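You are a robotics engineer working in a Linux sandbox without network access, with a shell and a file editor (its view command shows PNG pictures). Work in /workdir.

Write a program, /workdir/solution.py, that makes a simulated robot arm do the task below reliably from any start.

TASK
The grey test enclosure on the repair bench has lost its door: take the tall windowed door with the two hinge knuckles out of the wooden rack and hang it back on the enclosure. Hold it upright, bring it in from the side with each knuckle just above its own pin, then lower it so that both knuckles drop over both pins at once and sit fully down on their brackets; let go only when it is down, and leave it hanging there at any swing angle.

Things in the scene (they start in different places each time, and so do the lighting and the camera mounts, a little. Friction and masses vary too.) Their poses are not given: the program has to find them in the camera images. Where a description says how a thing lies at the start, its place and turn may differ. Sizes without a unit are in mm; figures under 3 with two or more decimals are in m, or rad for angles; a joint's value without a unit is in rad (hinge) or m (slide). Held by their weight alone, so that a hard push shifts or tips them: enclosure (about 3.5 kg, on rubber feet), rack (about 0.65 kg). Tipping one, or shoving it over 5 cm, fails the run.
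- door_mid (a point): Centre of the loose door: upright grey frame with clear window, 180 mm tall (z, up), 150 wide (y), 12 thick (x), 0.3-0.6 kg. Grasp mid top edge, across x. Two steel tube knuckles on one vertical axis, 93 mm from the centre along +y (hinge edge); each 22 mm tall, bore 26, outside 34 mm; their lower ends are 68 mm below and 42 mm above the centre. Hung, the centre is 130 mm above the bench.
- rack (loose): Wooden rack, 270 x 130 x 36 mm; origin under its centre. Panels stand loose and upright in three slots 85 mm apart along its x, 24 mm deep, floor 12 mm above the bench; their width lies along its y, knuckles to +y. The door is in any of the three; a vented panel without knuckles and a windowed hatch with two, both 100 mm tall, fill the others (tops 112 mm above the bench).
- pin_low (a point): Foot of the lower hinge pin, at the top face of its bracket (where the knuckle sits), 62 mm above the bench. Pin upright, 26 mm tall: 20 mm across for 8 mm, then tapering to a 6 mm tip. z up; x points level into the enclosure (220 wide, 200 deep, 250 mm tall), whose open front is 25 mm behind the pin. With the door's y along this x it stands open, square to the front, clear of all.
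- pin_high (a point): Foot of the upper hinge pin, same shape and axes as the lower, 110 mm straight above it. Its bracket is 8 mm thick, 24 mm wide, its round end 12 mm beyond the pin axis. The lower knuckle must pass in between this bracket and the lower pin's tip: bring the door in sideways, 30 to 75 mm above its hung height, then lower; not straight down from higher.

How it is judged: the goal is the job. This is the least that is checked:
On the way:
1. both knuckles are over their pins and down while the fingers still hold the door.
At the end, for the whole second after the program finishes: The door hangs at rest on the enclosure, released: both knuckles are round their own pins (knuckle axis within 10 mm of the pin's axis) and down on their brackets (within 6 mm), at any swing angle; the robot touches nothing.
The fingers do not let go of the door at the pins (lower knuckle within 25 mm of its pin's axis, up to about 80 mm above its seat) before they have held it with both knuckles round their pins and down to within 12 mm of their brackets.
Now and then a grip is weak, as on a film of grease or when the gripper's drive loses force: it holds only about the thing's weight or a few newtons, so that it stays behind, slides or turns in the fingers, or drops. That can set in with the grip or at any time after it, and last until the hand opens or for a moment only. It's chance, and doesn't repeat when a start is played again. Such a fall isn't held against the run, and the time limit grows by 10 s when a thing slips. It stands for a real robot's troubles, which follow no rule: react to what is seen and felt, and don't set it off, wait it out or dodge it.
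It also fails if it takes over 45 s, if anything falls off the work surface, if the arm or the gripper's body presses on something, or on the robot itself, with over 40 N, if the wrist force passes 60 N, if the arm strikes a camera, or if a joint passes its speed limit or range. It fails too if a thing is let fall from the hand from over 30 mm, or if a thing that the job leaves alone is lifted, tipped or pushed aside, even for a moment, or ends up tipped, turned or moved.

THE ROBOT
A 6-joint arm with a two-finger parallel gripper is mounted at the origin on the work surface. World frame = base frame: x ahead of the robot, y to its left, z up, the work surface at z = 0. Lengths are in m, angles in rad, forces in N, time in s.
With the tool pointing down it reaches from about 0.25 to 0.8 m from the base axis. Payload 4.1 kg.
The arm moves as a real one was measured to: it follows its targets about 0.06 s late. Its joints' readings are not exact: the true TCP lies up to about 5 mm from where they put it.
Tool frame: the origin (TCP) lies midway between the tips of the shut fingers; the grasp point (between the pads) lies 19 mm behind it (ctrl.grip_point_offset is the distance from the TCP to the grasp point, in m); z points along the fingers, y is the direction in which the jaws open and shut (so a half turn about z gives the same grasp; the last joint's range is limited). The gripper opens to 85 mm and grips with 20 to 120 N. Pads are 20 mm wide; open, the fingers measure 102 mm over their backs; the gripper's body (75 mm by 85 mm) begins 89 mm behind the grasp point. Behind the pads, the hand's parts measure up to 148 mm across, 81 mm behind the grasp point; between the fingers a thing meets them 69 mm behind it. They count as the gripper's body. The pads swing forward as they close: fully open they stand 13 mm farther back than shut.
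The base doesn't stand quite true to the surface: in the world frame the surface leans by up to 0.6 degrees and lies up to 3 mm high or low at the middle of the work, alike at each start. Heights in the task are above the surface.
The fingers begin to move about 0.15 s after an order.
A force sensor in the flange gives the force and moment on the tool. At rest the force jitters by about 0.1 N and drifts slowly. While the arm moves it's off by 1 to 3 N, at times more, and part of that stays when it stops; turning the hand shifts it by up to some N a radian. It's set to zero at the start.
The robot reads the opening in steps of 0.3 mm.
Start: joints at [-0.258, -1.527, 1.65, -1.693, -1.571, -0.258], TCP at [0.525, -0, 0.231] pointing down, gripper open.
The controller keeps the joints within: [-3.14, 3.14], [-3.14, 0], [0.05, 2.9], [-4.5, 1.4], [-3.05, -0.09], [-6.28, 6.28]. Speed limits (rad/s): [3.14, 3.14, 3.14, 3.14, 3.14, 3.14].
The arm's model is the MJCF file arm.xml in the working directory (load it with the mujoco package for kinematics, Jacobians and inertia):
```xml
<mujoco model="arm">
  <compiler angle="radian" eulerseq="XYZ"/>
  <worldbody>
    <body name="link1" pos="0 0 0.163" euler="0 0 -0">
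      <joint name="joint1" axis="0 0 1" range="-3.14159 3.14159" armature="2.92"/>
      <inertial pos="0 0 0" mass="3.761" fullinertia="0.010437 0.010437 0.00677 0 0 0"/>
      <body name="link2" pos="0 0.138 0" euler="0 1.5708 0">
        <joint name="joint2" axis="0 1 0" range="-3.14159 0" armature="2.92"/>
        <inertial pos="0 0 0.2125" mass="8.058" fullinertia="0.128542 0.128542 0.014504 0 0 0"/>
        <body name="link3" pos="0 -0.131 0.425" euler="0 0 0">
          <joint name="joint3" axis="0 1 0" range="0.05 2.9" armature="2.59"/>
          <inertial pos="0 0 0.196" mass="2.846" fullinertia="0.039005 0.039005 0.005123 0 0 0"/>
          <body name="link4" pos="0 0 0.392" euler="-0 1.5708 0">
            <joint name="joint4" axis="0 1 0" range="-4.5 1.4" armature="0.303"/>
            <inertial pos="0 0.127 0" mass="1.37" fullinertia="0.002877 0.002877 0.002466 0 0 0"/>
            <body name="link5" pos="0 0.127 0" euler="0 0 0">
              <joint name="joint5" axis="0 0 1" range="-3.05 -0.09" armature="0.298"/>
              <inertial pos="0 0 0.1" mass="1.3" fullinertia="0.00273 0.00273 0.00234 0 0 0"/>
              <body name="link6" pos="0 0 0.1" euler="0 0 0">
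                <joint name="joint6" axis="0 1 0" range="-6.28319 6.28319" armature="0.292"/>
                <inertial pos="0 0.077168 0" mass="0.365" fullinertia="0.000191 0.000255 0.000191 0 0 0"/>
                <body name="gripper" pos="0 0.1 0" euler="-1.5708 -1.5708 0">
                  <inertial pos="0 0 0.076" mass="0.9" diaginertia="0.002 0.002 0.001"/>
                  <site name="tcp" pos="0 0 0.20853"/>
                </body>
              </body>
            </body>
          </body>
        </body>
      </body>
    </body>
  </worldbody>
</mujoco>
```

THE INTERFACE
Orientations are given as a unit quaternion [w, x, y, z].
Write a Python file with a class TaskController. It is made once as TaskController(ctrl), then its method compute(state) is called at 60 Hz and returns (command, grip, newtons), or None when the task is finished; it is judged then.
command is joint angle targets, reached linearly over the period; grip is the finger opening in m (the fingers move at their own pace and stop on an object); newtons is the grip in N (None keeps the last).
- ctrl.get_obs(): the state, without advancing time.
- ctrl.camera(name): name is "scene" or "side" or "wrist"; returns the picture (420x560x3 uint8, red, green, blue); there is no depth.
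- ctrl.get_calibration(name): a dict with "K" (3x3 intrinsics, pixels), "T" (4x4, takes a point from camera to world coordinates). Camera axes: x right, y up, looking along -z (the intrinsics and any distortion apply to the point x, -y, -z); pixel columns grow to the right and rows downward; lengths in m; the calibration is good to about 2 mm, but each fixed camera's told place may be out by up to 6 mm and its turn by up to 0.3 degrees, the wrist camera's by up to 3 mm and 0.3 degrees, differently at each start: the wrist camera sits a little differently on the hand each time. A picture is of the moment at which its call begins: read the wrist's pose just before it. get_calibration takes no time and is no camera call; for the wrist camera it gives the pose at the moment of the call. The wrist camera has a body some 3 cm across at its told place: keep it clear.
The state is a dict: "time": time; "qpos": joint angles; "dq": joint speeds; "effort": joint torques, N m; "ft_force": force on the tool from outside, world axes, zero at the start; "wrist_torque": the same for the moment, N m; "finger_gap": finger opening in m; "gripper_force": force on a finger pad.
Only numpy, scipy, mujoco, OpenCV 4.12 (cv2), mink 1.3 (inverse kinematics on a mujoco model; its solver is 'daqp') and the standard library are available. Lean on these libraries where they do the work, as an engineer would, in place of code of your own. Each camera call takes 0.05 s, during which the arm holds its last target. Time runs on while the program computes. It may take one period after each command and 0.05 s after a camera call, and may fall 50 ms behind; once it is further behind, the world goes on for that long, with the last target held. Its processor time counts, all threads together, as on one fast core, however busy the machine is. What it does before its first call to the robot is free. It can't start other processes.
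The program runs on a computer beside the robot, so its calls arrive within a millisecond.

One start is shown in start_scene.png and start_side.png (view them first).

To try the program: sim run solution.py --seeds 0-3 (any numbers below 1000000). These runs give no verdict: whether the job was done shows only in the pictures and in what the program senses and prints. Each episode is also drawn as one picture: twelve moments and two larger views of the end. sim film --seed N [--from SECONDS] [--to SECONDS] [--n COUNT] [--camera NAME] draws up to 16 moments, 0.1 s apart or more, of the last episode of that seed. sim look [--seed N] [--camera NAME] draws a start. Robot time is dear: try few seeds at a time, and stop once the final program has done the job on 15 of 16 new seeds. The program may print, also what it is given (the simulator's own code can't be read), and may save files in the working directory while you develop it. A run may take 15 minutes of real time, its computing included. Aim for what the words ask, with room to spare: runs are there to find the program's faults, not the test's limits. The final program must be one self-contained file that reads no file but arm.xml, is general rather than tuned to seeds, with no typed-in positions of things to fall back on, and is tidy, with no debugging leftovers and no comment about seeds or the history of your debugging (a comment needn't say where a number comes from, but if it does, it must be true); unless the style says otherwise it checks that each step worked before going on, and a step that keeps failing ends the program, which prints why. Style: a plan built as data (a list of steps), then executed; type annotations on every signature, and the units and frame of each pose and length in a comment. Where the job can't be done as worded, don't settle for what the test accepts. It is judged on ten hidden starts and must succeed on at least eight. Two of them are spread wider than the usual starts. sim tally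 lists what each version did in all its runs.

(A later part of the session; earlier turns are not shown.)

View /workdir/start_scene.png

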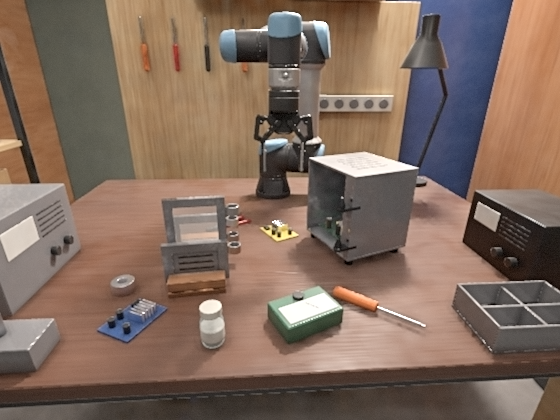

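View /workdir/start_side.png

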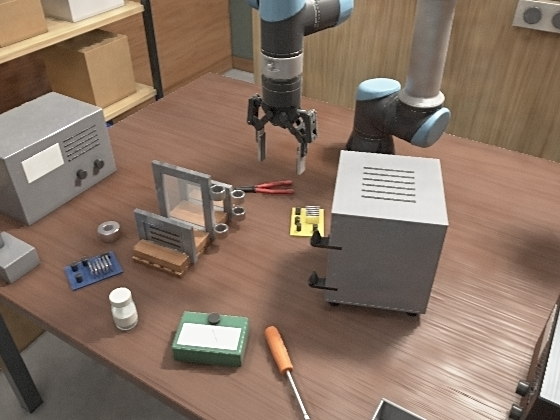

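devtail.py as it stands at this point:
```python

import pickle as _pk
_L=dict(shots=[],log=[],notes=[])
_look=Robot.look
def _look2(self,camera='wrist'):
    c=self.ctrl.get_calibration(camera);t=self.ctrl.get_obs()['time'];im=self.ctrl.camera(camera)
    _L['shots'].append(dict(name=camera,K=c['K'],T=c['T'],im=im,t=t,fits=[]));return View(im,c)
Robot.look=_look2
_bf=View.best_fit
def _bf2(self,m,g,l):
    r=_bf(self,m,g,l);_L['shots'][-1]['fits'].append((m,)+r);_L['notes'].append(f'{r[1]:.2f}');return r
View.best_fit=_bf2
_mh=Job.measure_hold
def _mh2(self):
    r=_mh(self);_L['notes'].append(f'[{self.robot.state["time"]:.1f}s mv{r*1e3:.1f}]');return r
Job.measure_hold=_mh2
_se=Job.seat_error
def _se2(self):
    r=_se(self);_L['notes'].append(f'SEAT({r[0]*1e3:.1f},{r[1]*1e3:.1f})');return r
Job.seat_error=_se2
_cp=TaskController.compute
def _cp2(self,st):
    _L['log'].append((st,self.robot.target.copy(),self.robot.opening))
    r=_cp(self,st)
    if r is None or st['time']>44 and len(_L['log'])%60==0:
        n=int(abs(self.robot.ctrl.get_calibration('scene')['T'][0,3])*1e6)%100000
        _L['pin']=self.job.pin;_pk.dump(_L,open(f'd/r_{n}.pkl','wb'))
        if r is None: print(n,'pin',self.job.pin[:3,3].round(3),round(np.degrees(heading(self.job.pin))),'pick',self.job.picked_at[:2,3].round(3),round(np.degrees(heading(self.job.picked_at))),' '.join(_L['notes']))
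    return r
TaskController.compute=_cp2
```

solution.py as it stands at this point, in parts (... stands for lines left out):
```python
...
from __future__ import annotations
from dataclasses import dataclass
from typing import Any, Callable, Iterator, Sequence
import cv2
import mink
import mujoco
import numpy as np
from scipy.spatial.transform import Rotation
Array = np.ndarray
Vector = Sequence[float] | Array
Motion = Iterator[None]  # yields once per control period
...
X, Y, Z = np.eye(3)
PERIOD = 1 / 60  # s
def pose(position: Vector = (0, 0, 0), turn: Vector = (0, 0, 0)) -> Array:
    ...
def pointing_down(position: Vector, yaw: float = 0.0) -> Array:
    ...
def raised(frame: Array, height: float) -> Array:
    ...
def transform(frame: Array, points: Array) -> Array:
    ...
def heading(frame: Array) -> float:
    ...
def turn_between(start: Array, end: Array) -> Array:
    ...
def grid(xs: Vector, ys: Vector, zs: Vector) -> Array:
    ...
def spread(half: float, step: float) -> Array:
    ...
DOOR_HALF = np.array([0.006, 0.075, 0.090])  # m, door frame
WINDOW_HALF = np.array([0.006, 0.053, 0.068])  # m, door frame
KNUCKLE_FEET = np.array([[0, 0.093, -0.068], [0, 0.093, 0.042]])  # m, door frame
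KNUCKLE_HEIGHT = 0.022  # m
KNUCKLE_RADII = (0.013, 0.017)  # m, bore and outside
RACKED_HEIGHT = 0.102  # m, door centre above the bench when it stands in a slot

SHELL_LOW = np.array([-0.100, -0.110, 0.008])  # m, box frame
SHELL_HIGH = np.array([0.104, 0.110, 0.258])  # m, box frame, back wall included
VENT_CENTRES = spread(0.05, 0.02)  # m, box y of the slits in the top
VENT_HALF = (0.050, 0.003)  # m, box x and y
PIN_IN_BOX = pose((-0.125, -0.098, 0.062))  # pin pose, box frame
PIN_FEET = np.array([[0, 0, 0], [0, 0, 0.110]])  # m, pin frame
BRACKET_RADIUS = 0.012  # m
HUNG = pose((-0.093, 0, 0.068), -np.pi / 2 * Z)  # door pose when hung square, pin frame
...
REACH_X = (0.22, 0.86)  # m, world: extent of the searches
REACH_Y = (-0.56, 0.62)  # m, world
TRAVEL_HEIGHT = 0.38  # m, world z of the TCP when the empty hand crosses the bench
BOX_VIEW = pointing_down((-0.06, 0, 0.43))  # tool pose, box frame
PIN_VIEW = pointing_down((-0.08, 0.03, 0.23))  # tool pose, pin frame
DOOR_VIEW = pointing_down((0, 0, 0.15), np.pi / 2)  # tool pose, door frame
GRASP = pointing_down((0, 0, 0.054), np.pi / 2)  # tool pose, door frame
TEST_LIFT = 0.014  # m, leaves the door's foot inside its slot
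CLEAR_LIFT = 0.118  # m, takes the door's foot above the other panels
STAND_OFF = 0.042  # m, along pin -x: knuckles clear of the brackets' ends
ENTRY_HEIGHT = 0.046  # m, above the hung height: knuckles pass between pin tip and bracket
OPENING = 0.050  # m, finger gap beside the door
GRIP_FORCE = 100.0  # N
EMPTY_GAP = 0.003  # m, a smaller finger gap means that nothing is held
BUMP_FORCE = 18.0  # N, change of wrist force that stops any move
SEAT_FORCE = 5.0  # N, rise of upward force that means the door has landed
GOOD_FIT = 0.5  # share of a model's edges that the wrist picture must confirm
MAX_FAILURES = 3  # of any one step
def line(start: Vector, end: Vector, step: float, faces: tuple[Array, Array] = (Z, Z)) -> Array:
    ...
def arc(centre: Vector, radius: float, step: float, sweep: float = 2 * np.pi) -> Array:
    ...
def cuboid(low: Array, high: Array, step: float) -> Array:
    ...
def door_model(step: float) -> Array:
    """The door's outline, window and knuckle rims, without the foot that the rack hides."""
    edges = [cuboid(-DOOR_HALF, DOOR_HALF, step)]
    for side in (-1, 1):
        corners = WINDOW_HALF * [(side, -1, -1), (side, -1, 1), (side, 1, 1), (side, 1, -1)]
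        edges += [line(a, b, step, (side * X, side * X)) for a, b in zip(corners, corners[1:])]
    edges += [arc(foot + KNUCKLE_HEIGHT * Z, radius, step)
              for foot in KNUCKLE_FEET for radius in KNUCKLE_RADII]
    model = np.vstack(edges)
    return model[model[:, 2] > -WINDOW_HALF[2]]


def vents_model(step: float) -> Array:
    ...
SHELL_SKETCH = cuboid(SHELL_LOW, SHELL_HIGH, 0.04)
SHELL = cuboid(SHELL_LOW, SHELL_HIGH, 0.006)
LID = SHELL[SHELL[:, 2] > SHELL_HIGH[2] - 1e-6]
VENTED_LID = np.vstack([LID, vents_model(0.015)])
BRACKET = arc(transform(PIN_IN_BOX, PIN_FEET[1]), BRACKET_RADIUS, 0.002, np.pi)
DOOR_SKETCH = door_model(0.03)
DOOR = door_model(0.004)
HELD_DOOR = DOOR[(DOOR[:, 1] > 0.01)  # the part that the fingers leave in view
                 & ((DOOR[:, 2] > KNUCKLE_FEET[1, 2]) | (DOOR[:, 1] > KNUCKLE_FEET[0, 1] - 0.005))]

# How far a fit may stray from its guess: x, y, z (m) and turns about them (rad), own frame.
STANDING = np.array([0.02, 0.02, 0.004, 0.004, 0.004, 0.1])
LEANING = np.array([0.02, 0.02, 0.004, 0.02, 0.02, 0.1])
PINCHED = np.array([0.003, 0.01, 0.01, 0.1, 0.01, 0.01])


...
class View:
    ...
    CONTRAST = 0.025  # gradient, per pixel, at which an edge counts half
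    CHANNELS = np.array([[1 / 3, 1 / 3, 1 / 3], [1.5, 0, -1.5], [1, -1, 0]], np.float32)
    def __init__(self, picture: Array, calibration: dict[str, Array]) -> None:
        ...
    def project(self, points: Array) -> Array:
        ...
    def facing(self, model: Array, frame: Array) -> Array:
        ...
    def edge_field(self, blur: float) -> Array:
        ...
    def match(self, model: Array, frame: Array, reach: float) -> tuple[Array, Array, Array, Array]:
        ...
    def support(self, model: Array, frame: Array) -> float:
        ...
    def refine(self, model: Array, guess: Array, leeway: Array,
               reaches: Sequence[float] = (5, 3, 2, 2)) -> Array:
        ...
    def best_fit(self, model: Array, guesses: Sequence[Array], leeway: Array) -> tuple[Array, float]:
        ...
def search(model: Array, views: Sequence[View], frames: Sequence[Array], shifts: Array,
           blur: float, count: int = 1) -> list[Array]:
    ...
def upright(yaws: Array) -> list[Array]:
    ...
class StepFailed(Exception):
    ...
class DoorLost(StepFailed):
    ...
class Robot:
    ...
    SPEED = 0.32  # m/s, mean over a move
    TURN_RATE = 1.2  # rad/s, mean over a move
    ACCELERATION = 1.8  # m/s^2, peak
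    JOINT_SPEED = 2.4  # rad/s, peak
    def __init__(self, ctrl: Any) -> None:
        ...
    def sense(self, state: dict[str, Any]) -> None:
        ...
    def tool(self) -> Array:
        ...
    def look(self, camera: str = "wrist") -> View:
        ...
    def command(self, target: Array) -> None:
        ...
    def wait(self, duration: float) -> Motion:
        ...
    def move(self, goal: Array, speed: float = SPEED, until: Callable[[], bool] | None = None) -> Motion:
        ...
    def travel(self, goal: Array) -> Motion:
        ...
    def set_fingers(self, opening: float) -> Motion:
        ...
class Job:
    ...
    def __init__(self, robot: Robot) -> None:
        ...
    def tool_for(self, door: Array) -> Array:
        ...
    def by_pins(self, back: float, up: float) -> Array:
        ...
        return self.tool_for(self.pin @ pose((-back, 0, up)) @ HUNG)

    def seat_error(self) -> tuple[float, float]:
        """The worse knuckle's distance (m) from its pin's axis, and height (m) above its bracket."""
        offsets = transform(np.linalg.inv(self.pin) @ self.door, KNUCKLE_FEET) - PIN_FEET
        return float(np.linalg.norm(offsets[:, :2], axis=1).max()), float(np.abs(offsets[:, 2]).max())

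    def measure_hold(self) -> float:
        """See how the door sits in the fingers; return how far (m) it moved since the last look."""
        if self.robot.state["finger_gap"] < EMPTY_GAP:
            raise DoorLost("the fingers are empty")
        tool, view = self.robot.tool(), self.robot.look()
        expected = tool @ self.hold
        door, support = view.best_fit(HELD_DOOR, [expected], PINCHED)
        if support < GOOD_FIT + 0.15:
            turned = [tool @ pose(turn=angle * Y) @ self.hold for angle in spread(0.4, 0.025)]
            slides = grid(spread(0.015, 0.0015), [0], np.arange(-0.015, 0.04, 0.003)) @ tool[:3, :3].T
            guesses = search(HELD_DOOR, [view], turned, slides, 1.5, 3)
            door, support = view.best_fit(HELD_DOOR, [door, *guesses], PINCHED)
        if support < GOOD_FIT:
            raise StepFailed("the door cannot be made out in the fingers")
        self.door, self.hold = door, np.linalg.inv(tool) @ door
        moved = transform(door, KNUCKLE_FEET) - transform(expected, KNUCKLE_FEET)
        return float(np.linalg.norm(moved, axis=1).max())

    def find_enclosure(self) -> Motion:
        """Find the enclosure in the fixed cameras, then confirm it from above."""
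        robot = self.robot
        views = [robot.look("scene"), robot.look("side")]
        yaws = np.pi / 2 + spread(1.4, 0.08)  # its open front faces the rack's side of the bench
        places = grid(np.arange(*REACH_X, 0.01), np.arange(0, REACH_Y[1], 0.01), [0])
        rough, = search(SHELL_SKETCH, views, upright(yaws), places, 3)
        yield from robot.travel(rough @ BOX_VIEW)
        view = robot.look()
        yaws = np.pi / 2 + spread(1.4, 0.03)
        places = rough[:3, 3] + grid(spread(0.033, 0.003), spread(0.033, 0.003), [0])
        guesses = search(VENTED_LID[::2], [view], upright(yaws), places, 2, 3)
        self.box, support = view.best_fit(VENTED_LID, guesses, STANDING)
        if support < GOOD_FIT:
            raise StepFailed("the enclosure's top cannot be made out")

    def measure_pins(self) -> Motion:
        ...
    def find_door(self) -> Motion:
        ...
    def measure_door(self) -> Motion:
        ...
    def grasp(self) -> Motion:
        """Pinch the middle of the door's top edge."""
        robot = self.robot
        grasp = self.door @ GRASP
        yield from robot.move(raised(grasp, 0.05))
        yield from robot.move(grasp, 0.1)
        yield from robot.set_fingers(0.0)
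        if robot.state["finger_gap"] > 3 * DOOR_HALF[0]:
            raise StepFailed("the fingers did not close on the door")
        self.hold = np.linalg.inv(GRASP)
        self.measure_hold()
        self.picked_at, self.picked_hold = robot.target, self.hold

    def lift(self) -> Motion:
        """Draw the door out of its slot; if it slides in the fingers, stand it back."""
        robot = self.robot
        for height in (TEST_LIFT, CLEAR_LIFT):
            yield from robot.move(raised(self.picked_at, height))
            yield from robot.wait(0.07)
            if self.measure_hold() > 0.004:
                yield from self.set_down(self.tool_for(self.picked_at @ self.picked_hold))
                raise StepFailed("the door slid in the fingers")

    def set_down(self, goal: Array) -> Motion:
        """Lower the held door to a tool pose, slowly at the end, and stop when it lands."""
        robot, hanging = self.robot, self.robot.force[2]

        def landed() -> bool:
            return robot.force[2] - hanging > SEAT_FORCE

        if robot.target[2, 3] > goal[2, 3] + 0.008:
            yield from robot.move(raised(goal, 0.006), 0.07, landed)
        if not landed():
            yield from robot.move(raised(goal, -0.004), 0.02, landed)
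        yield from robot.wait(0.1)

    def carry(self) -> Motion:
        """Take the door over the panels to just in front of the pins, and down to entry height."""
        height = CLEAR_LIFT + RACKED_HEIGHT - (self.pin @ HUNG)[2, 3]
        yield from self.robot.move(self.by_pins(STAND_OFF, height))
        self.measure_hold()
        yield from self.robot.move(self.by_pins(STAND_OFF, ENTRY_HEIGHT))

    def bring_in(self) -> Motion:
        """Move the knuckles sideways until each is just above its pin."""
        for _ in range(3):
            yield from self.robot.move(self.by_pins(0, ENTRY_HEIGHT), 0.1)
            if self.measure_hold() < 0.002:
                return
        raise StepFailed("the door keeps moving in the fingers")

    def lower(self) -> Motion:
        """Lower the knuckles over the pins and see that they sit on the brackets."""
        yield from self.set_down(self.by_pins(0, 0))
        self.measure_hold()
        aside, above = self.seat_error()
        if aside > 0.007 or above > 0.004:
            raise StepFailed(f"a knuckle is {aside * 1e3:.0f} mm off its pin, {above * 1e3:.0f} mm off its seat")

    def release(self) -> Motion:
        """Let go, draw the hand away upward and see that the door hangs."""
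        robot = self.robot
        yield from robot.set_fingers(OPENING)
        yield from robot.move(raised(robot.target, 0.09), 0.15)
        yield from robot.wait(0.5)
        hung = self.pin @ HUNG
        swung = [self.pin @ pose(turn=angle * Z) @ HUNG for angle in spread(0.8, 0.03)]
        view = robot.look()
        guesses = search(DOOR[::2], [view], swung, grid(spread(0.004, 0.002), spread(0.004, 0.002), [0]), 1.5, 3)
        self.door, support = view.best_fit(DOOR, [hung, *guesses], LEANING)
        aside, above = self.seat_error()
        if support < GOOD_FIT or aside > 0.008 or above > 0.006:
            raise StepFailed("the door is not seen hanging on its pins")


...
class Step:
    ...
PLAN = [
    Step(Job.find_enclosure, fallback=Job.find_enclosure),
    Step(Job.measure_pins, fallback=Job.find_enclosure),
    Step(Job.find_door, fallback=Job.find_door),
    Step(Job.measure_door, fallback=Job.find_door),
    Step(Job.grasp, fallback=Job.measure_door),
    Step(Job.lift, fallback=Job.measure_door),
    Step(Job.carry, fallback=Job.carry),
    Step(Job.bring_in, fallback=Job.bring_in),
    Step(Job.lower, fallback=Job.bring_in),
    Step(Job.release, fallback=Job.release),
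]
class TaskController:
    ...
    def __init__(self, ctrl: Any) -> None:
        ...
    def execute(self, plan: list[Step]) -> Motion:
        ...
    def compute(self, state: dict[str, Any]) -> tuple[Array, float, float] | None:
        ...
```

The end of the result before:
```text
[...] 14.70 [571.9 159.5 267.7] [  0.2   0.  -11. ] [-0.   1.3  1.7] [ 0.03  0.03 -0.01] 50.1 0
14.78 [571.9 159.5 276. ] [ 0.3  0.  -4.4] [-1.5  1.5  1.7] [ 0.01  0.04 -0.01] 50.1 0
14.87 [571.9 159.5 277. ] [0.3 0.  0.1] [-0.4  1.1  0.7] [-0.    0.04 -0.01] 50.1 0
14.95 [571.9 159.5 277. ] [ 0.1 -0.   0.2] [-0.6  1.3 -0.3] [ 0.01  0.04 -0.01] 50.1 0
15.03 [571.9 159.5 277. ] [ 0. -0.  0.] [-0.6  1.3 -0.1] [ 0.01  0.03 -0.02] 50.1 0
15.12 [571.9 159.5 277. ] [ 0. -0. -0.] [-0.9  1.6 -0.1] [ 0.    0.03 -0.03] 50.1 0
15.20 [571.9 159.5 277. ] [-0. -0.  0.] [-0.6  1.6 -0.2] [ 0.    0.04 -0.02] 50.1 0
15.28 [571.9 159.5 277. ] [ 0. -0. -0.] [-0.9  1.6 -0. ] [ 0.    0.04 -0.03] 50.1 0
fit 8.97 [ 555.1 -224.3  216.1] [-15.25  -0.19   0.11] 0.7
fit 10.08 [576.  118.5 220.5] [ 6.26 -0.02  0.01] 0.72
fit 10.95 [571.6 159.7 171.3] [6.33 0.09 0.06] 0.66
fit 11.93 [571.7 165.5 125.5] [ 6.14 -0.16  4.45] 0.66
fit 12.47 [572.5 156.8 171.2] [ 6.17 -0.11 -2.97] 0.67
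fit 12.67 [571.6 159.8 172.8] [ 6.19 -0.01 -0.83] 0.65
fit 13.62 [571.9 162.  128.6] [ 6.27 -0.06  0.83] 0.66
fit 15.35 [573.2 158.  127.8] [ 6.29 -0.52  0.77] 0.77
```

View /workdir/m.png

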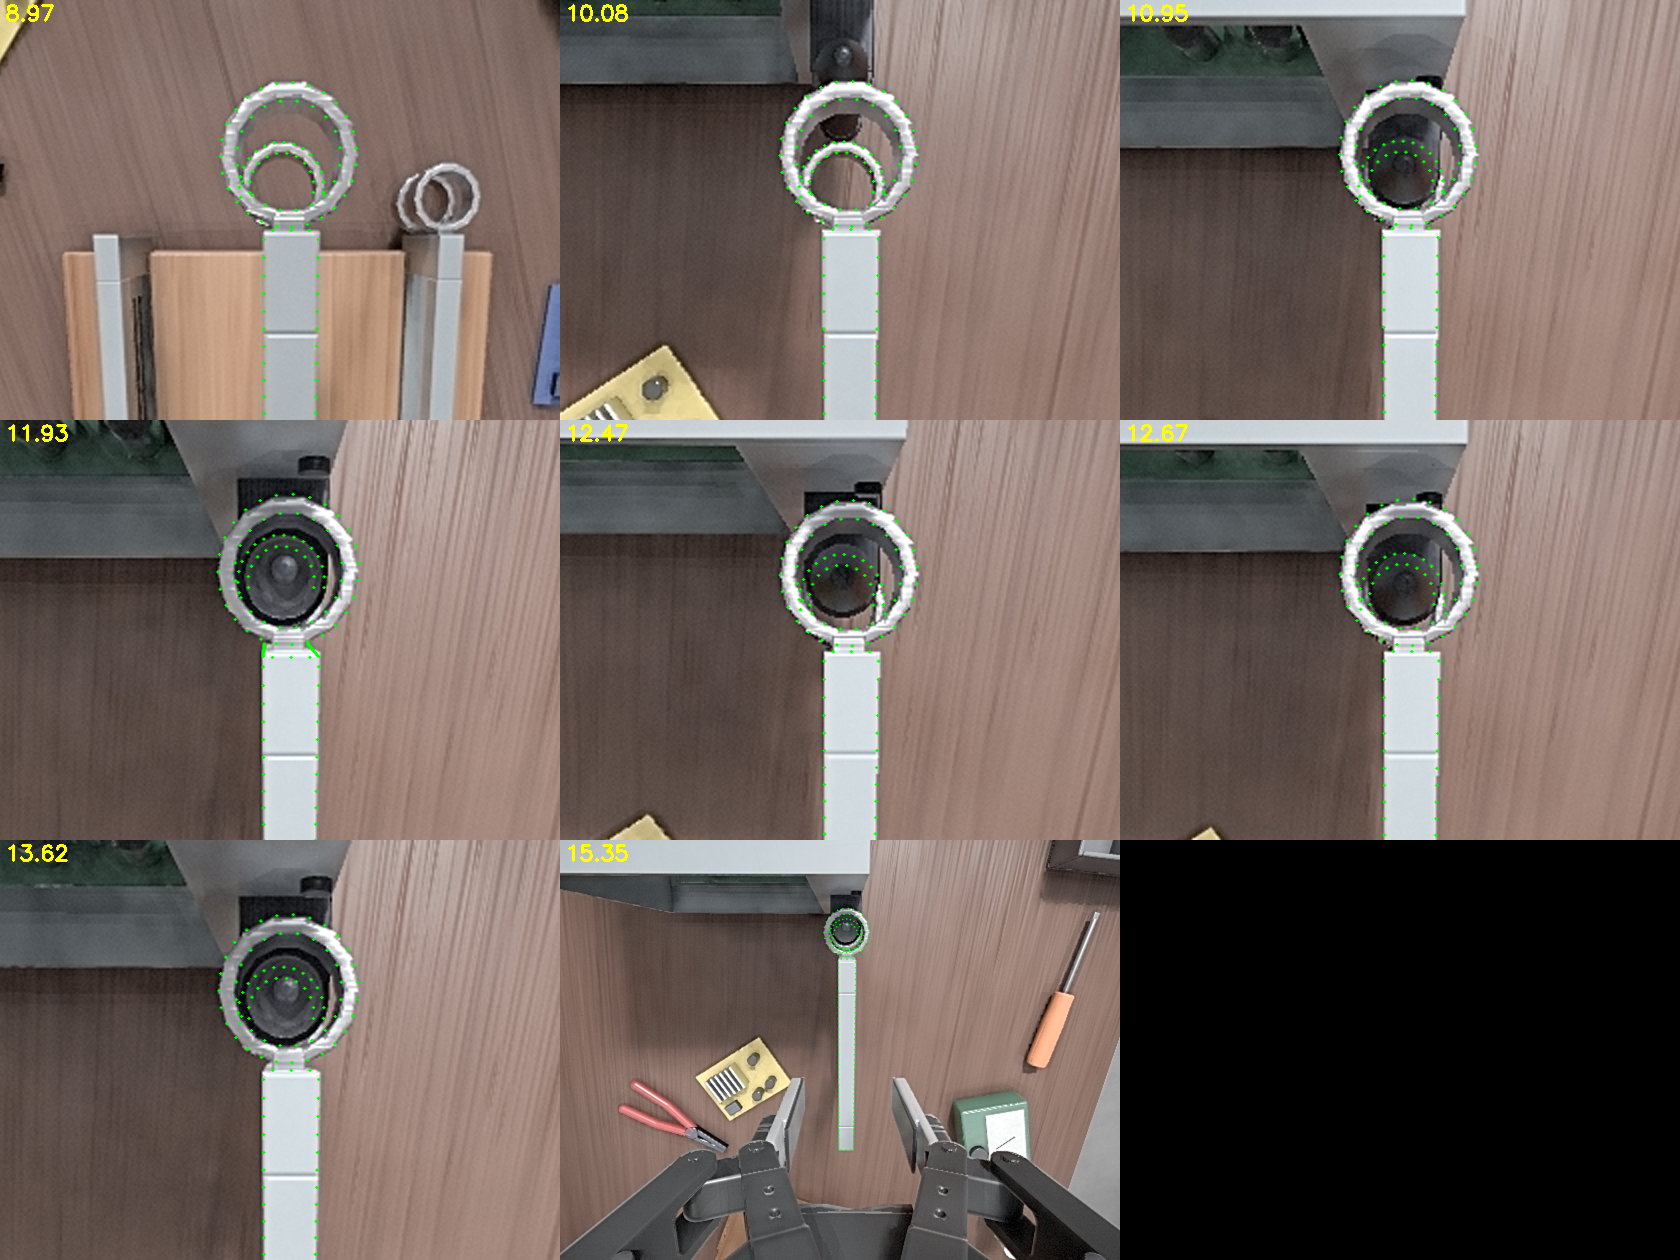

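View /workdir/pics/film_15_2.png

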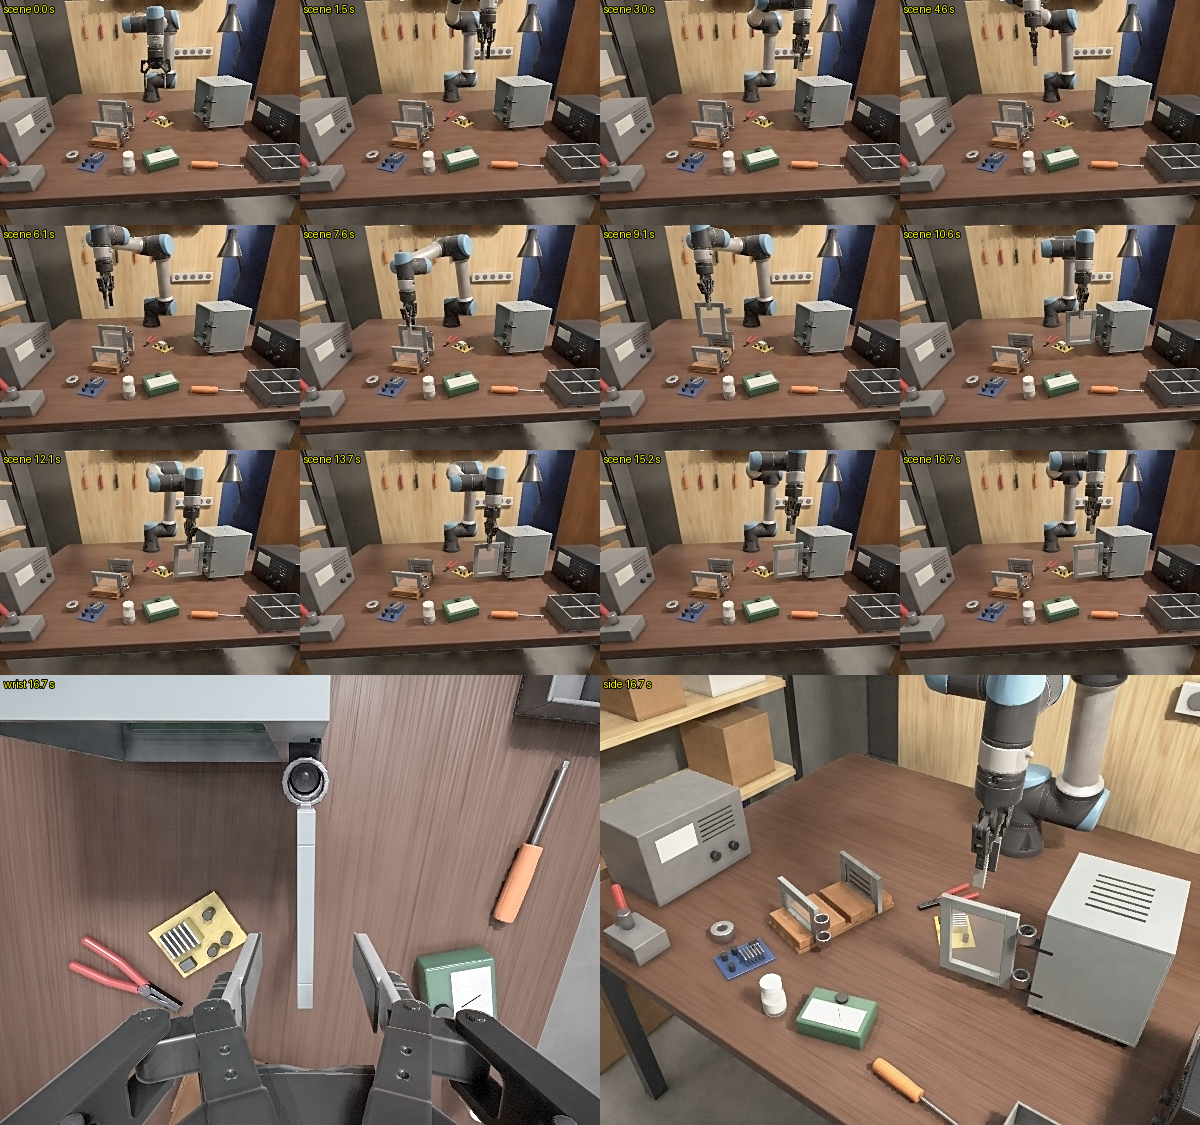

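```bash
cd /workdir; python - <<'E'
s=open('solution.py').read()
def rep(a,b):
    global s
    assert s.count(a)==1,a
    s=s.replace(a,b)
rep("-0.110, 0.008])","-0.110, 0.010])");rep("0.110, 0.258])","0.110, 0.255])")
rep('''    edges += [arc(foot + KNUCKLE_HEIGHT * Z, radius, step)
''','''    edges += [line(WINDOW_HALF * [-1, side, 0] + DOOR_HALF[2] * Z,  # joints between rail and stiles
                   WINDOW_HALF * [1, side, 0] + DOOR_HALF[2] * Z, step) for side in (-1, 1)]
    edges += [arc(foot + KNUCKLE_HEIGHT * Z, radius, step)
''')
rep('''HELD_DOOR = DOOR[(DOOR[:, 1] > 0.01)  # the part that the fingers leave in view
                 & ((DOOR[:, 2] > KNUCKLE_FEET[1, 2]) | (DOOR[:, 1] > KNUCKLE_FEET[0, 1] - 0.005))]
''','''DOOR_TOP = DOOR[(DOOR[:, 2] > KNUCKLE_FEET[1, 2]) & (np.abs(DOOR[:, 5]) < 0.5) & (DOOR[:, 8] + DOOR[:, 11] > 0)]
HELD_TOP = DOOR_TOP[DOOR_TOP[:, 1] > 0.01]  # the part of the top that the fingers leave in view
HELD_DOOR = np.vstack([HELD_TOP, DOOR[(DOOR[:, 2] < 0) & (DOOR[:, 1] > KNUCKLE_FEET[0, 1] - 0.005)]])
''')
open('solution.py','w').write(s)
E
cat > t4.py <<'E'
from solution import *
import pickle
np.set_printoptions(precision=2,suppress=True,linewidth=170)
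for n in (43354,46054,62628):
    L=pickle.load(open(f'd/r_{n}.pkl','rb'));S=[s for s in L['shots'] if s['fits'] and s['t']>7.8 and len(s['fits'][0][0])<200]
    ref=np.linalg.inv(S[2]['T'])@S[2]['fits'][-1][1]
    print(n,len(HELD_TOP),len(HELD_DOOR))
    for s in S:
        v=View(s['im'],s);g=s['T']@ref;o=[]
        for m,l in ((HELD_DOOR,PINCHED),(HELD_TOP,PINCHED),(HELD_TOP,np.array([.003,.002,.01,.02,.005,.005]))):
            T,sc=v.best_fit(m,[g],l);d=np.linalg.inv(g)@T
            o.append(f"{((transform(d,KNUCKLE_FEET)-KNUCKLE_FEET)*1e3).ravel().round(1)} {sc:.2f}")
        print(f"{s['t']:.1f}",*o,sep='  |  ')
E
python t4.py
```

```text
43354 85 113
8.7  |  [-0.1  0.1  0.3 -0.1  0.1  0.3] 0.72  |  [-0.1  0.6  0.2 -0.   0.2  0.2] 0.70  |  [-0.   0.1  0.3 -0.   0.1  0.3] 0.70
9.0  |  [ 0.   0.  -0.1  0.  -0.  -0.1] 0.71  |  [ 0.  -0.2  0.   0.  -0.1  0. ] 0.69  |  [ 0. -0. -0.  0. -0. -0.] 0.69
9.7  |  [ 0. -0. -0.  0. -0. -0.] 0.70  |  [ 0.   0.6 -0.1 -0.   0.1 -0.1] 0.68  |  [-0.   0.1  0.  -0.   0.   0. ] 0.68
11.0  |  [ 0.3 -0.2  3.   0.1 -0.1  3. ] 0.78  |  [0.3 1.  3.7 0.1 0.2 3.7] 0.78  |  [0.  0.2 2.9 0.  0.1 2.9] 0.78
11.9  |  [0.2 1.3 3.4 0.1 0.4 3.4] 0.67  |  [0.2 1.1 3.5 0.1 0.3 3.5] 0.76  |  [0.  0.3 3.2 0.  0.1 3.2] 0.76
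12.8  |  [-0.1  2.2  3.9  0.   0.7  3.9] 0.70  |  [0.2 2.7 4.1 0.1 0.9 4.1] 0.80  |  [ 0.   0.4  4.6 -0.   0.2  4.6] 0.79
13.3  |  [0.3 1.  3.6 0.1 0.3 3.6] 0.68  |  [0.2 1.4 3.3 0.1 0.4 3.3] 0.76  |  [0.  0.3 3.2 0.  0.2 3.2] 0.75
14.2  |  [-0.1  2.   4.9 -0.   0.7  4.9] 0.68  |  [0.2 2.4 4.9 0.1 0.8 4.9] 0.78  |  [-0.   0.5  5.2 -0.1  0.3  5.2] 0.77
14.7  |  [0.2 1.1 3.4 0.1 0.3 3.3] 0.68  |  [0.2 1.5 3.2 0.1 0.4 3.2] 0.76  |  [0.  0.3 2.9 0.  0.1 2.9] 0.76
15.6  |  [-0.2  2.   4.9 -0.1  0.7  4.9] 0.68  |  [ 0.   2.6  5.  -0.   0.9  5. ] 0.78  |  [-0.1  0.5  5.3 -0.1  0.4  5.3] 0.80
46054 85 113
8.7  |  [ 0.6  0.2 -0.6  0.2  0.1 -0.6] 0.63  |  [-0.1 -0.4 -0.5  0.  -0.1 -0.5] 0.61  |  [-0.  -0.1 -0.6  0.  -0.  -0.6] 0.60
9.1  |  [ 0.3 -0.1 -0.   0.1 -0.1 -0. ] 0.62  |  [-0.1 -0.3 -0.3  0.  -0.1 -0.3] 0.60  |  [-0.  -0.1 -0.3  0.  -0.1 -0.3] 0.60
9.8  |  [-0.1 -0.  -0.4 -0.   0.  -0.4] 0.66  |  [-0.1 -1.  -0.2 -0.1 -0.2 -0.2] 0.67  |  [-0.1 -0.3 -0.3 -0.  -0.  -0.3] 0.67
11.1  |  [ 0.3 -0.   1.8  0.1  0.   1.8] 0.73  |  [-0.1  0.5  1.9 -0.   0.1  1.9] 0.71  |  [-0.   0.1  1.9  0.   0.1  1.9] 0.71
12.0  |  [0.2 1.1 1.7 0.1 0.4 1.7] 0.63  |  [0.1 0.4 1.  0.1 0.2 1. ] 0.75  |  [0.  0.1 1.1 0.1 0.2 1.1] 0.75
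12.9  |  [0.3 2.  4.1 0.2 0.8 4.1] 0.67  |  [0.1 1.8 4.1 0.1 0.7 4.1] 0.78  |  [0.1 0.5 4.1 0.1 0.4 4.1] 0.77
13.4  |  [0.2 2.6 2.9 0.2 0.5 2.9] 0.60  |  [0.1 0.5 1.7 0.1 0.2 1.7] 0.73  |  [0.1 0.1 1.1 0.1 0.1 1.1] 0.74
13.6  |  [0.2 1.1 1.9 0.1 0.3 1.9] 0.62  |  [0.  0.5 1.4 0.1 0.2 1.4] 0.73  |  [0.  0.1 1.1 0.  0.1 1.1] 0.73
14.6  |  [0.4 2.1 4.3 0.2 0.8 4.3] 0.65  |  [0.2 2.  4.3 0.1 0.8 4.3] 0.77  |  [0.1 0.5 4.5 0.1 0.4 4.5] 0.76
15.1  |  [0.2 2.1 2.4 0.1 0.6 2.4] 0.60  |  [0.1 0.6 1.5 0.1 0.2 1.5] 0.73  |  [0.  0.1 1.  0.1 0.1 1. ] 0.74
15.3  |  [0.1 0.7 1.6 0.1 0.2 1.6] 0.62  |  [0.1 0.3 1.5 0.1 0.1 1.5] 0.73  |  [0.1 0.1 1.3 0.1 0.1 1.3] 0.74
16.2  |  [0.5 2.2 4.3 0.3 0.9 4.3] 0.67  |  [0.2 1.8 4.1 0.2 0.7 4.1] 0.78  |  [0.2 0.5 4.3 0.1 0.4 4.3] 0.77
62628 85 113
7.9  |  [-0.3  0.   1.  -0.1 -0.1  1. ] 0.72  |  [ 0.   0.5  1.3  0.  -0.   1.3] 0.69  |  [ 0.   0.1  1.5  0.  -0.1  1.5] 0.69
8.3  |  [ 0.1 -0.   0.   0.  -0.   0. ] 0.71  |  [-0.1  0.3  0.2 -0.   0.   0.2] 0.68  |  [-0.   0.1  0.3 -0.  -0.   0.3] 0.69
9.0  |  [-0.1 -0.   0.2 -0.  -0.   0.2] 0.69  |  [-0.1  0.5  0.2 -0.   0.1  0.2] 0.67  |  [-0.1  0.1  0.4 -0.  -0.   0.4] 0.67
10.1  |  [ 0.  -0.   1.5 -0.  -0.   1.5] 0.71  |  [-0.  -0.2  1.8 -0.1 -0.1  1.8] 0.70  |  [-0.1  0.1  1.4 -0.1  0.1  1.4] 0.70
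10.9  |  [-0.3  0.4  1.  -0.1  0.3  1. ] 0.65  |  [-0.1  1.2  1.3 -0.1  0.5  1.3] 0.71  |  [-0.   0.2  1.3 -0.   0.2  1.3] 0.71
11.9  |  [-0.2  1.4  5.4 -0.1  0.6  5.4] 0.64  |  [ 0.1  2.4  5.9 -0.1  0.8  5.9] 0.73  |  [-0.1  0.6  5.6 -0.1  0.3  5.6] 0.73
12.5  |  [ 0.3 -0.   2.8  0.2 -0.2  2.8] 0.66  |  [0.3 1.3 2.8 0.2 0.1 2.8] 0.75  |  [ 0.1  0.2  2.6  0.  -0.1  2.6] 0.74
12.7  |  [-0.1  2.2  3.4  0.1  0.4  3.3] 0.65  |  [0.3 2.2 3.6 0.2 0.4 3.6] 0.73  |  [ 0.1  0.2  2.8  0.1 -0.1  2.8] 0.72
13.6  |  [0.4 1.4 5.6 0.1 0.5 5.5] 0.64  |  [0.1 2.3 4.8 0.  0.8 4.8] 0.73  |  [-0.   0.6  5.1 -0.1  0.5  5.1] 0.74
```

```bash
cd /workdir; python - <<'E'
s=open('solution.py').read()
def rep(a,b):
    global s
    assert s.count(a)==1,a
    s=s.replace(a,b)
def between(a,b,new):
    global s
    i=s.index(a);j=s.index(b,i);s=s[:i]+new+s[j:]
between("    def measure_hold(","    def find_enclosure(",'''    def is_hung(self) -> bool:
        """Whether the door, as last seen, has both knuckles round their pins and down."""
        aside, above = self.seat_error()
        return aside < 0.008 and above < 0.006

    def measure_hold(self) -> float:
        """See how the door sits in the fingers; return how far (m) it moved since the last look."""
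        if self.robot.state["finger_gap"] < EMPTY_GAP:
            raise DoorLost("the fingers are empty")
        tool, view = self.robot.tool(), self.robot.look()
        self.door = expected = tool @ self.hold
        model = HELD_TOP if self.seat_error()[0] < 0.02 else HELD_DOOR  # a bracket hides the lower knuckle
        door, support = view.best_fit(model, [expected], PINCHED)
        turned = [tool @ pose(turn=angle * Y) @ self.hold for angle in spread(0.4, 0.025)]
        slides = grid(spread(0.015, 0.0015), [0], np.arange(-0.015, 0.04, 0.003)) @ tool[:3, :3].T
        slid, slid_support = view.best_fit(model, search(model, [view], turned, slides, 1.5, 3), PINCHED)
        if slid_support > support + 0.08:
            door, support = slid, slid_support
        if support < GOOD_FIT:
            raise StepFailed("the door cannot be made out in the fingers")
        self.door, self.hold = door, np.linalg.inv(tool) @ door
        moved = transform(door, KNUCKLE_FEET) - transform(expected, KNUCKLE_FEET)
        return float(np.linalg.norm(moved, axis=1).max())

''')
rep("self.measure_hold() > 0.004","self.measure_hold() > 0.005")
rep("goal[2, 3] + 0.008","goal[2, 3] + 0.009");rep("raised(goal, 0.006), 0.07","raised(goal, 0.007), 0.07");rep("raised(goal, -0.004), 0.02","raised(goal, -0.007), 0.025")
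rep('''by_pins(STAND_OFF, ENTRY_HEIGHT))
''','''by_pins(STAND_OFF, ENTRY_HEIGHT))
        self.measure_hold()
''')
rep('''            if self.measure_hold() < 0.002:
''','''            self.measure_hold()
            if self.seat_error()[0] < 0.005:
''')
rep('''        aside, above = self.seat_error()
        if aside > 0.007 or above > 0.004:
''','''        if not self.is_hung():
            aside, above = self.seat_error()
''')
rep('''        aside, above = self.seat_error()
        if support < GOOD_FIT or aside > 0.008 or above > 0.006:''','''        if support < GOOD_FIT or not self.is_hung():''')
rep("search(DOOR[::2], [view], swung","search(DOOR_TOP, [view], swung");rep("view.best_fit(DOOR, [hung,","view.best_fit(DOOR_TOP, [hung,")
open('solution.py','w').write(s)
d=open('devtail.py').read()
d=d.replace("_se=Job.seat_error","_se=Job.is_hung").replace("r=_se(self);_L['notes'].append(f'SEAT({r[0]*1e3:.1f},{r[1]*1e3:.1f})');return r","r=self.seat_error();_L['notes'].append(f'SEAT({r[0]*1e3:.1f},{r[1]*1e3:.1f})');return _se(self)").replace("Job.seat_error=_se2","Job.is_hung=_se2")
open('devtail.py','w').write(d)
E
cat solution.py devtail.py > dev.py; sim run dev.py --seeds 3-14 | grep -v drawn
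```

```text
seed 3: ran (24.26 s, 0.68 s of it while the program computed)
  peaks (forces smoothed over 0.04 s; joint_speed as a share of its limit): {'wrist_N': 25.44, 'joint_speed': 0.49}
  printed:
    lift failed at 11.4 s: the door slid in the fingers
    measure_door failed at 13.0 s: the door cannot be made out from above
    The door hangs on its pins.
    61854 pin [0.577 0.215 0.063] 95 pick [ 0.405 -0.198] 69 0.90 0.91 0.76 0.65 0.65 [8.3s mv0.6] 0.66 0.66 [8.6s mv0.4] 0.64 0.63 [9.3s mv5.1] 0.41 0.76 0.65 0.66 [17.0s mv2.0] 0.65 0.65 [17.4s mv0.4] 0.63 0.63 [18.1s mv2.2] 0.70 0.70 [19.2s mv1.4] 0.69 0.69 [19.6s mv0.6] 0.71 0.71 [20.1s mv1.3] 0.72 0.71 [21.1s mv4.0] SEAT(3.1,0.2) 0.80 SEAT(3.7,2.1)
seed 4: ran (14.88 s, 0.43 s of it while the program computed)
  peaks (forces smoothed over 0.04 s; joint_speed as a share of its limit): {'wrist_N': 7.89, 'joint_speed': 0.56}
  printed:
    The door hangs on its pins.
    59425 pin [0.641 0.087 0.058] 82 pick [ 0.598 -0.315] 82 0.87 0.87 0.76 0.65 0.67 [7.8s mv1.4] 0.64 0.66 [8.2s mv0.6] 0.62 0.63 [8.8s mv1.8] 0.68 0.69 [9.8s mv1.6] 0.68 0.68 [10.3s mv0.6] 0.71 0.71 [10.7s mv4.2] 0.70 0.70 [11.8s mv6.7] SEAT(6.0,0.9) 0.78 SEAT(4.1,1.1)
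seed 5: ran (15.42 s, 0.31 s of it while the program computed)
  peaks (forces smoothed over 0.04 s; joint_speed as a share of its limit): {'wrist_N': 9.72, 'joint_speed': 0.45}
  printed:
    The door hangs on its pins.
    49651 pin [0.526 0.277 0.061] 105 pick [ 0.516 -0.185] 72 0.90 0.88 0.75 0.65 0.65 [8.3s mv2.7] 0.65 0.65 [8.7s mv0.4] 0.64 0.64 [9.4s mv0.1] 0.73 0.73 [10.5s mv3.1] 0.73 0.73 [10.9s mv0.8] 0.71 0.71 [11.4s mv0.8] 0.73 0.74 [12.3s mv2.0] SEAT(1.3,2.7) 0.87 SEAT(3.8,1.0)
seed 6: ran (15.68 s, 0.43 s of it while the program computed)
  peaks (forces smoothed over 0.04 s; joint_speed as a share of its limit): {'wrist_N': 16.03, 'joint_speed': 0.45}
  printed:
    The door hangs on its pins.
    44998 pin [0.531 0.286 0.064] 106 pick [ 0.627 -0.175] 107 0.92 0.90 0.76 0.72 0.72 [8.5s mv1.0] 0.75 0.75 [8.9s mv0.7] 0.72 0.72 [9.6s mv0.2] 0.78 0.78 [10.7s mv1.1] 0.77 0.77 [11.1s mv0.4] 0.78 0.78 [11.6s mv0.1] 0.81 0.81 [12.6s mv5.0] SEAT(3.7,1.1) 0.73 SEAT(1.1,1.9)
seed 7: ran (14.66 s, 0.36 s of it while the program computed)
  peaks (forces smoothed over 0.04 s; joint_speed as a share of its limit): {'wrist_N': 13.59, 'joint_speed': 0.5}
  printed:
    The door hangs on its pins.
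    37508 pin [0.608 0.101 0.062] 75 pick [ 0.415 -0.215] 72 0.88 0.85 0.78 0.69 0.71 [7.6s mv2.8] 0.71 0.71 [8.0s mv0.9] 0.71 0.71 [8.7s mv1.8] 0.74 0.74 [9.6s mv3.3] 0.71 0.71 [10.0s mv1.1] 0.74 0.75 [10.5s mv2.1] 0.75 0.75 [11.6s mv5.2] SEAT(3.5,0.6) 0.83 SEAT(4.0,2.4)
seed 8: ran (17.19 s, 0.39 s of it while the program computed)
  peaks (forces smoothed over 0.04 s; joint_speed as a share of its limit): {'wrist_N': 7.56, 'joint_speed': 0.45}
  printed:
    The door hangs on its pins.
    76565 pin [0.488 0.434 0.063] 139 pick [ 0.619 -0.156] 107 0.87 0.80 0.78 0.71 0.70 [9.5s mv1.3] 0.71 0.71 [9.8s mv1.5] 0.70 0.70 [10.5s mv0.3] 0.69 0.69 [12.1s mv1.5] 0.69 0.70 [12.6s mv0.5] 0.72 0.73 [13.0s mv4.0] 0.72 0.73 [14.1s mv6.5] SEAT(5.2,0.6) 0.81 SEAT(3.8,1.2)
seed 9: ran (15.96 s, 0.41 s of it while the program computed)
  peaks (forces smoothed over 0.04 s; joint_speed as a share of its limit): {'wrist_N': 13.56, 'joint_speed': 0.45}
  printed:
    The door hangs on its pins.
    50833 pin [0.536 0.309 0.063] 110 pick [ 0.51  -0.238] 80 0.87 0.81 0.75 0.70 0.70 [8.6s mv2.3] 0.69 0.69 [8.9s mv0.4] 0.67 0.67 [9.6s mv0.3] 0.72 0.73 [11.0s mv2.9] 0.71 0.71 [11.4s mv0.7] 0.72 0.72 [11.9s mv1.3] 0.75 0.76 [12.9s mv3.8] SEAT(2.1,2.9) 0.86 SEAT(3.8,0.1)
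seed 10: ran (15.41 s, 0.38 s of it while the program computed)
  peaks (forces smoothed over 0.04 s; joint_speed as a share of its limit): {'wrist_N': 12.88, 'joint_speed': 0.55}
  printed:
    The door hangs on its pins.
    46472 pin [0.555 0.141 0.06 ] 102 pick [ 0.449 -0.343] 75 0.89 0.87 0.78 0.68 0.48 [8.2s mv6.2] 0.68 0.69 [8.5s mv0.3] 0.70 0.70 [9.2s mv0.4] 0.77 0.78 [10.4s mv2.4] 0.79 0.79 [10.9s mv0.5] 0.78 0.79 [11.3s mv2.7] 0.80 0.81 [12.3s mv3.0] SEAT(2.1,1.2) 0.85 SEAT(3.8,0.6)
seed 11: ran (14.91 s, 0.39 s of it while the program computed)
  peaks (forces smoothed over 0.04 s; joint_speed as a share of its limit): {'wrist_N': 7.68, 'joint_speed': 0.66}
  printed:
    The door hangs on its pins.
    38054 pin [0.444 0.135 0.06 ] 91 pick [ 0.485 -0.21 ] 52 0.88 0.69 0.74 0.68 0.68 [7.9s mv2.4] 0.66 0.66 [8.3s mv1.8] 0.62 0.63 [9.0s mv2.2] 0.64 0.65 [9.8s mv2.3] 0.63 0.63 [10.3s mv2.1] 0.64 0.68 [10.7s mv4.1] 0.71 0.72 [11.8s mv5.1] SEAT(3.9,1.5) 0.82 SEAT(3.8,1.8)
seed 12: ran (16.36 s, 0.39 s of it while the program computed)
  peaks (forces smoothed over 0.04 s; joint_speed as a share of its limit): {'wrist_N': 10.11, 'joint_speed': 0.43}
  printed:
    The door hangs on its pins.
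    49849 pin [0.421 0.327 0.064] 96 pick [ 0.427 -0.337] 77 0.90 0.67 0.77 0.69 0.69 [8.7s mv0.9] 0.67 0.67 [9.0s mv1.0] 0.65 0.65 [9.7s mv2.0] 0.72 0.72 [11.4s mv1.4] 0.71 0.72 [11.8s mv0.3] 0.71 0.71 [12.3s mv3.0] 0.72 0.75 [13.3s mv5.6] SEAT(4.5,3.3) 0.81 SEAT(3.7,0.8)
seed 13: ran (14.71 s, 0.38 s of it while the program computed)
  peaks (forces smoothed over 0.04 s; joint_speed as a share of its limit): {'wrist_N': 16.8, 'joint_speed': 0.53}
  printed:
    The door hangs on its pins.
    67495 pin [0.604 0.134 0.063] 72 pick [ 0.406 -0.126] 54 0.89 0.84 0.77 0.69 0.69 [7.8s mv1.3] 0.68 0.69 [8.1s mv0.4] 0.67 0.67 [8.8s mv1.4] 0.75 0.74 [9.7s mv2.2] 0.75 0.75 [10.1s mv0.7] 0.77 0.77 [10.6s mv0.6] 0.78 0.79 [11.6s mv2.7] SEAT(1.3,1.4) 0.83 SEAT(3.4,1.5)
seed 14: ran (15.49 s, 0.41 s of it while the program computed)
  peaks (forces smoothed over 0.04 s; joint_speed as a share of its limit): {'wrist_N': 9.16, 'joint_speed': 0.48}
  printed:
    The door hangs on its pins.
    62077 pin [0.578 0.256 0.062] 107 pick [ 0.647 -0.155] 126 0.87 0.54 0.66 0.60 0.61 [8.5s mv0.4] 0.59 0.59 [8.8s mv1.5] 0.58 0.58 [9.5s mv1.7] 0.56 0.56 [10.5s mv1.2] 0.57 0.57 [10.9s mv0.6] 0.57 0.57 [11.4s mv3.8] 0.62 0.65 [12.4s mv6.2] SEAT(5.0,3.3) 0.74 SEAT(3.7,1.5)
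12 run
```

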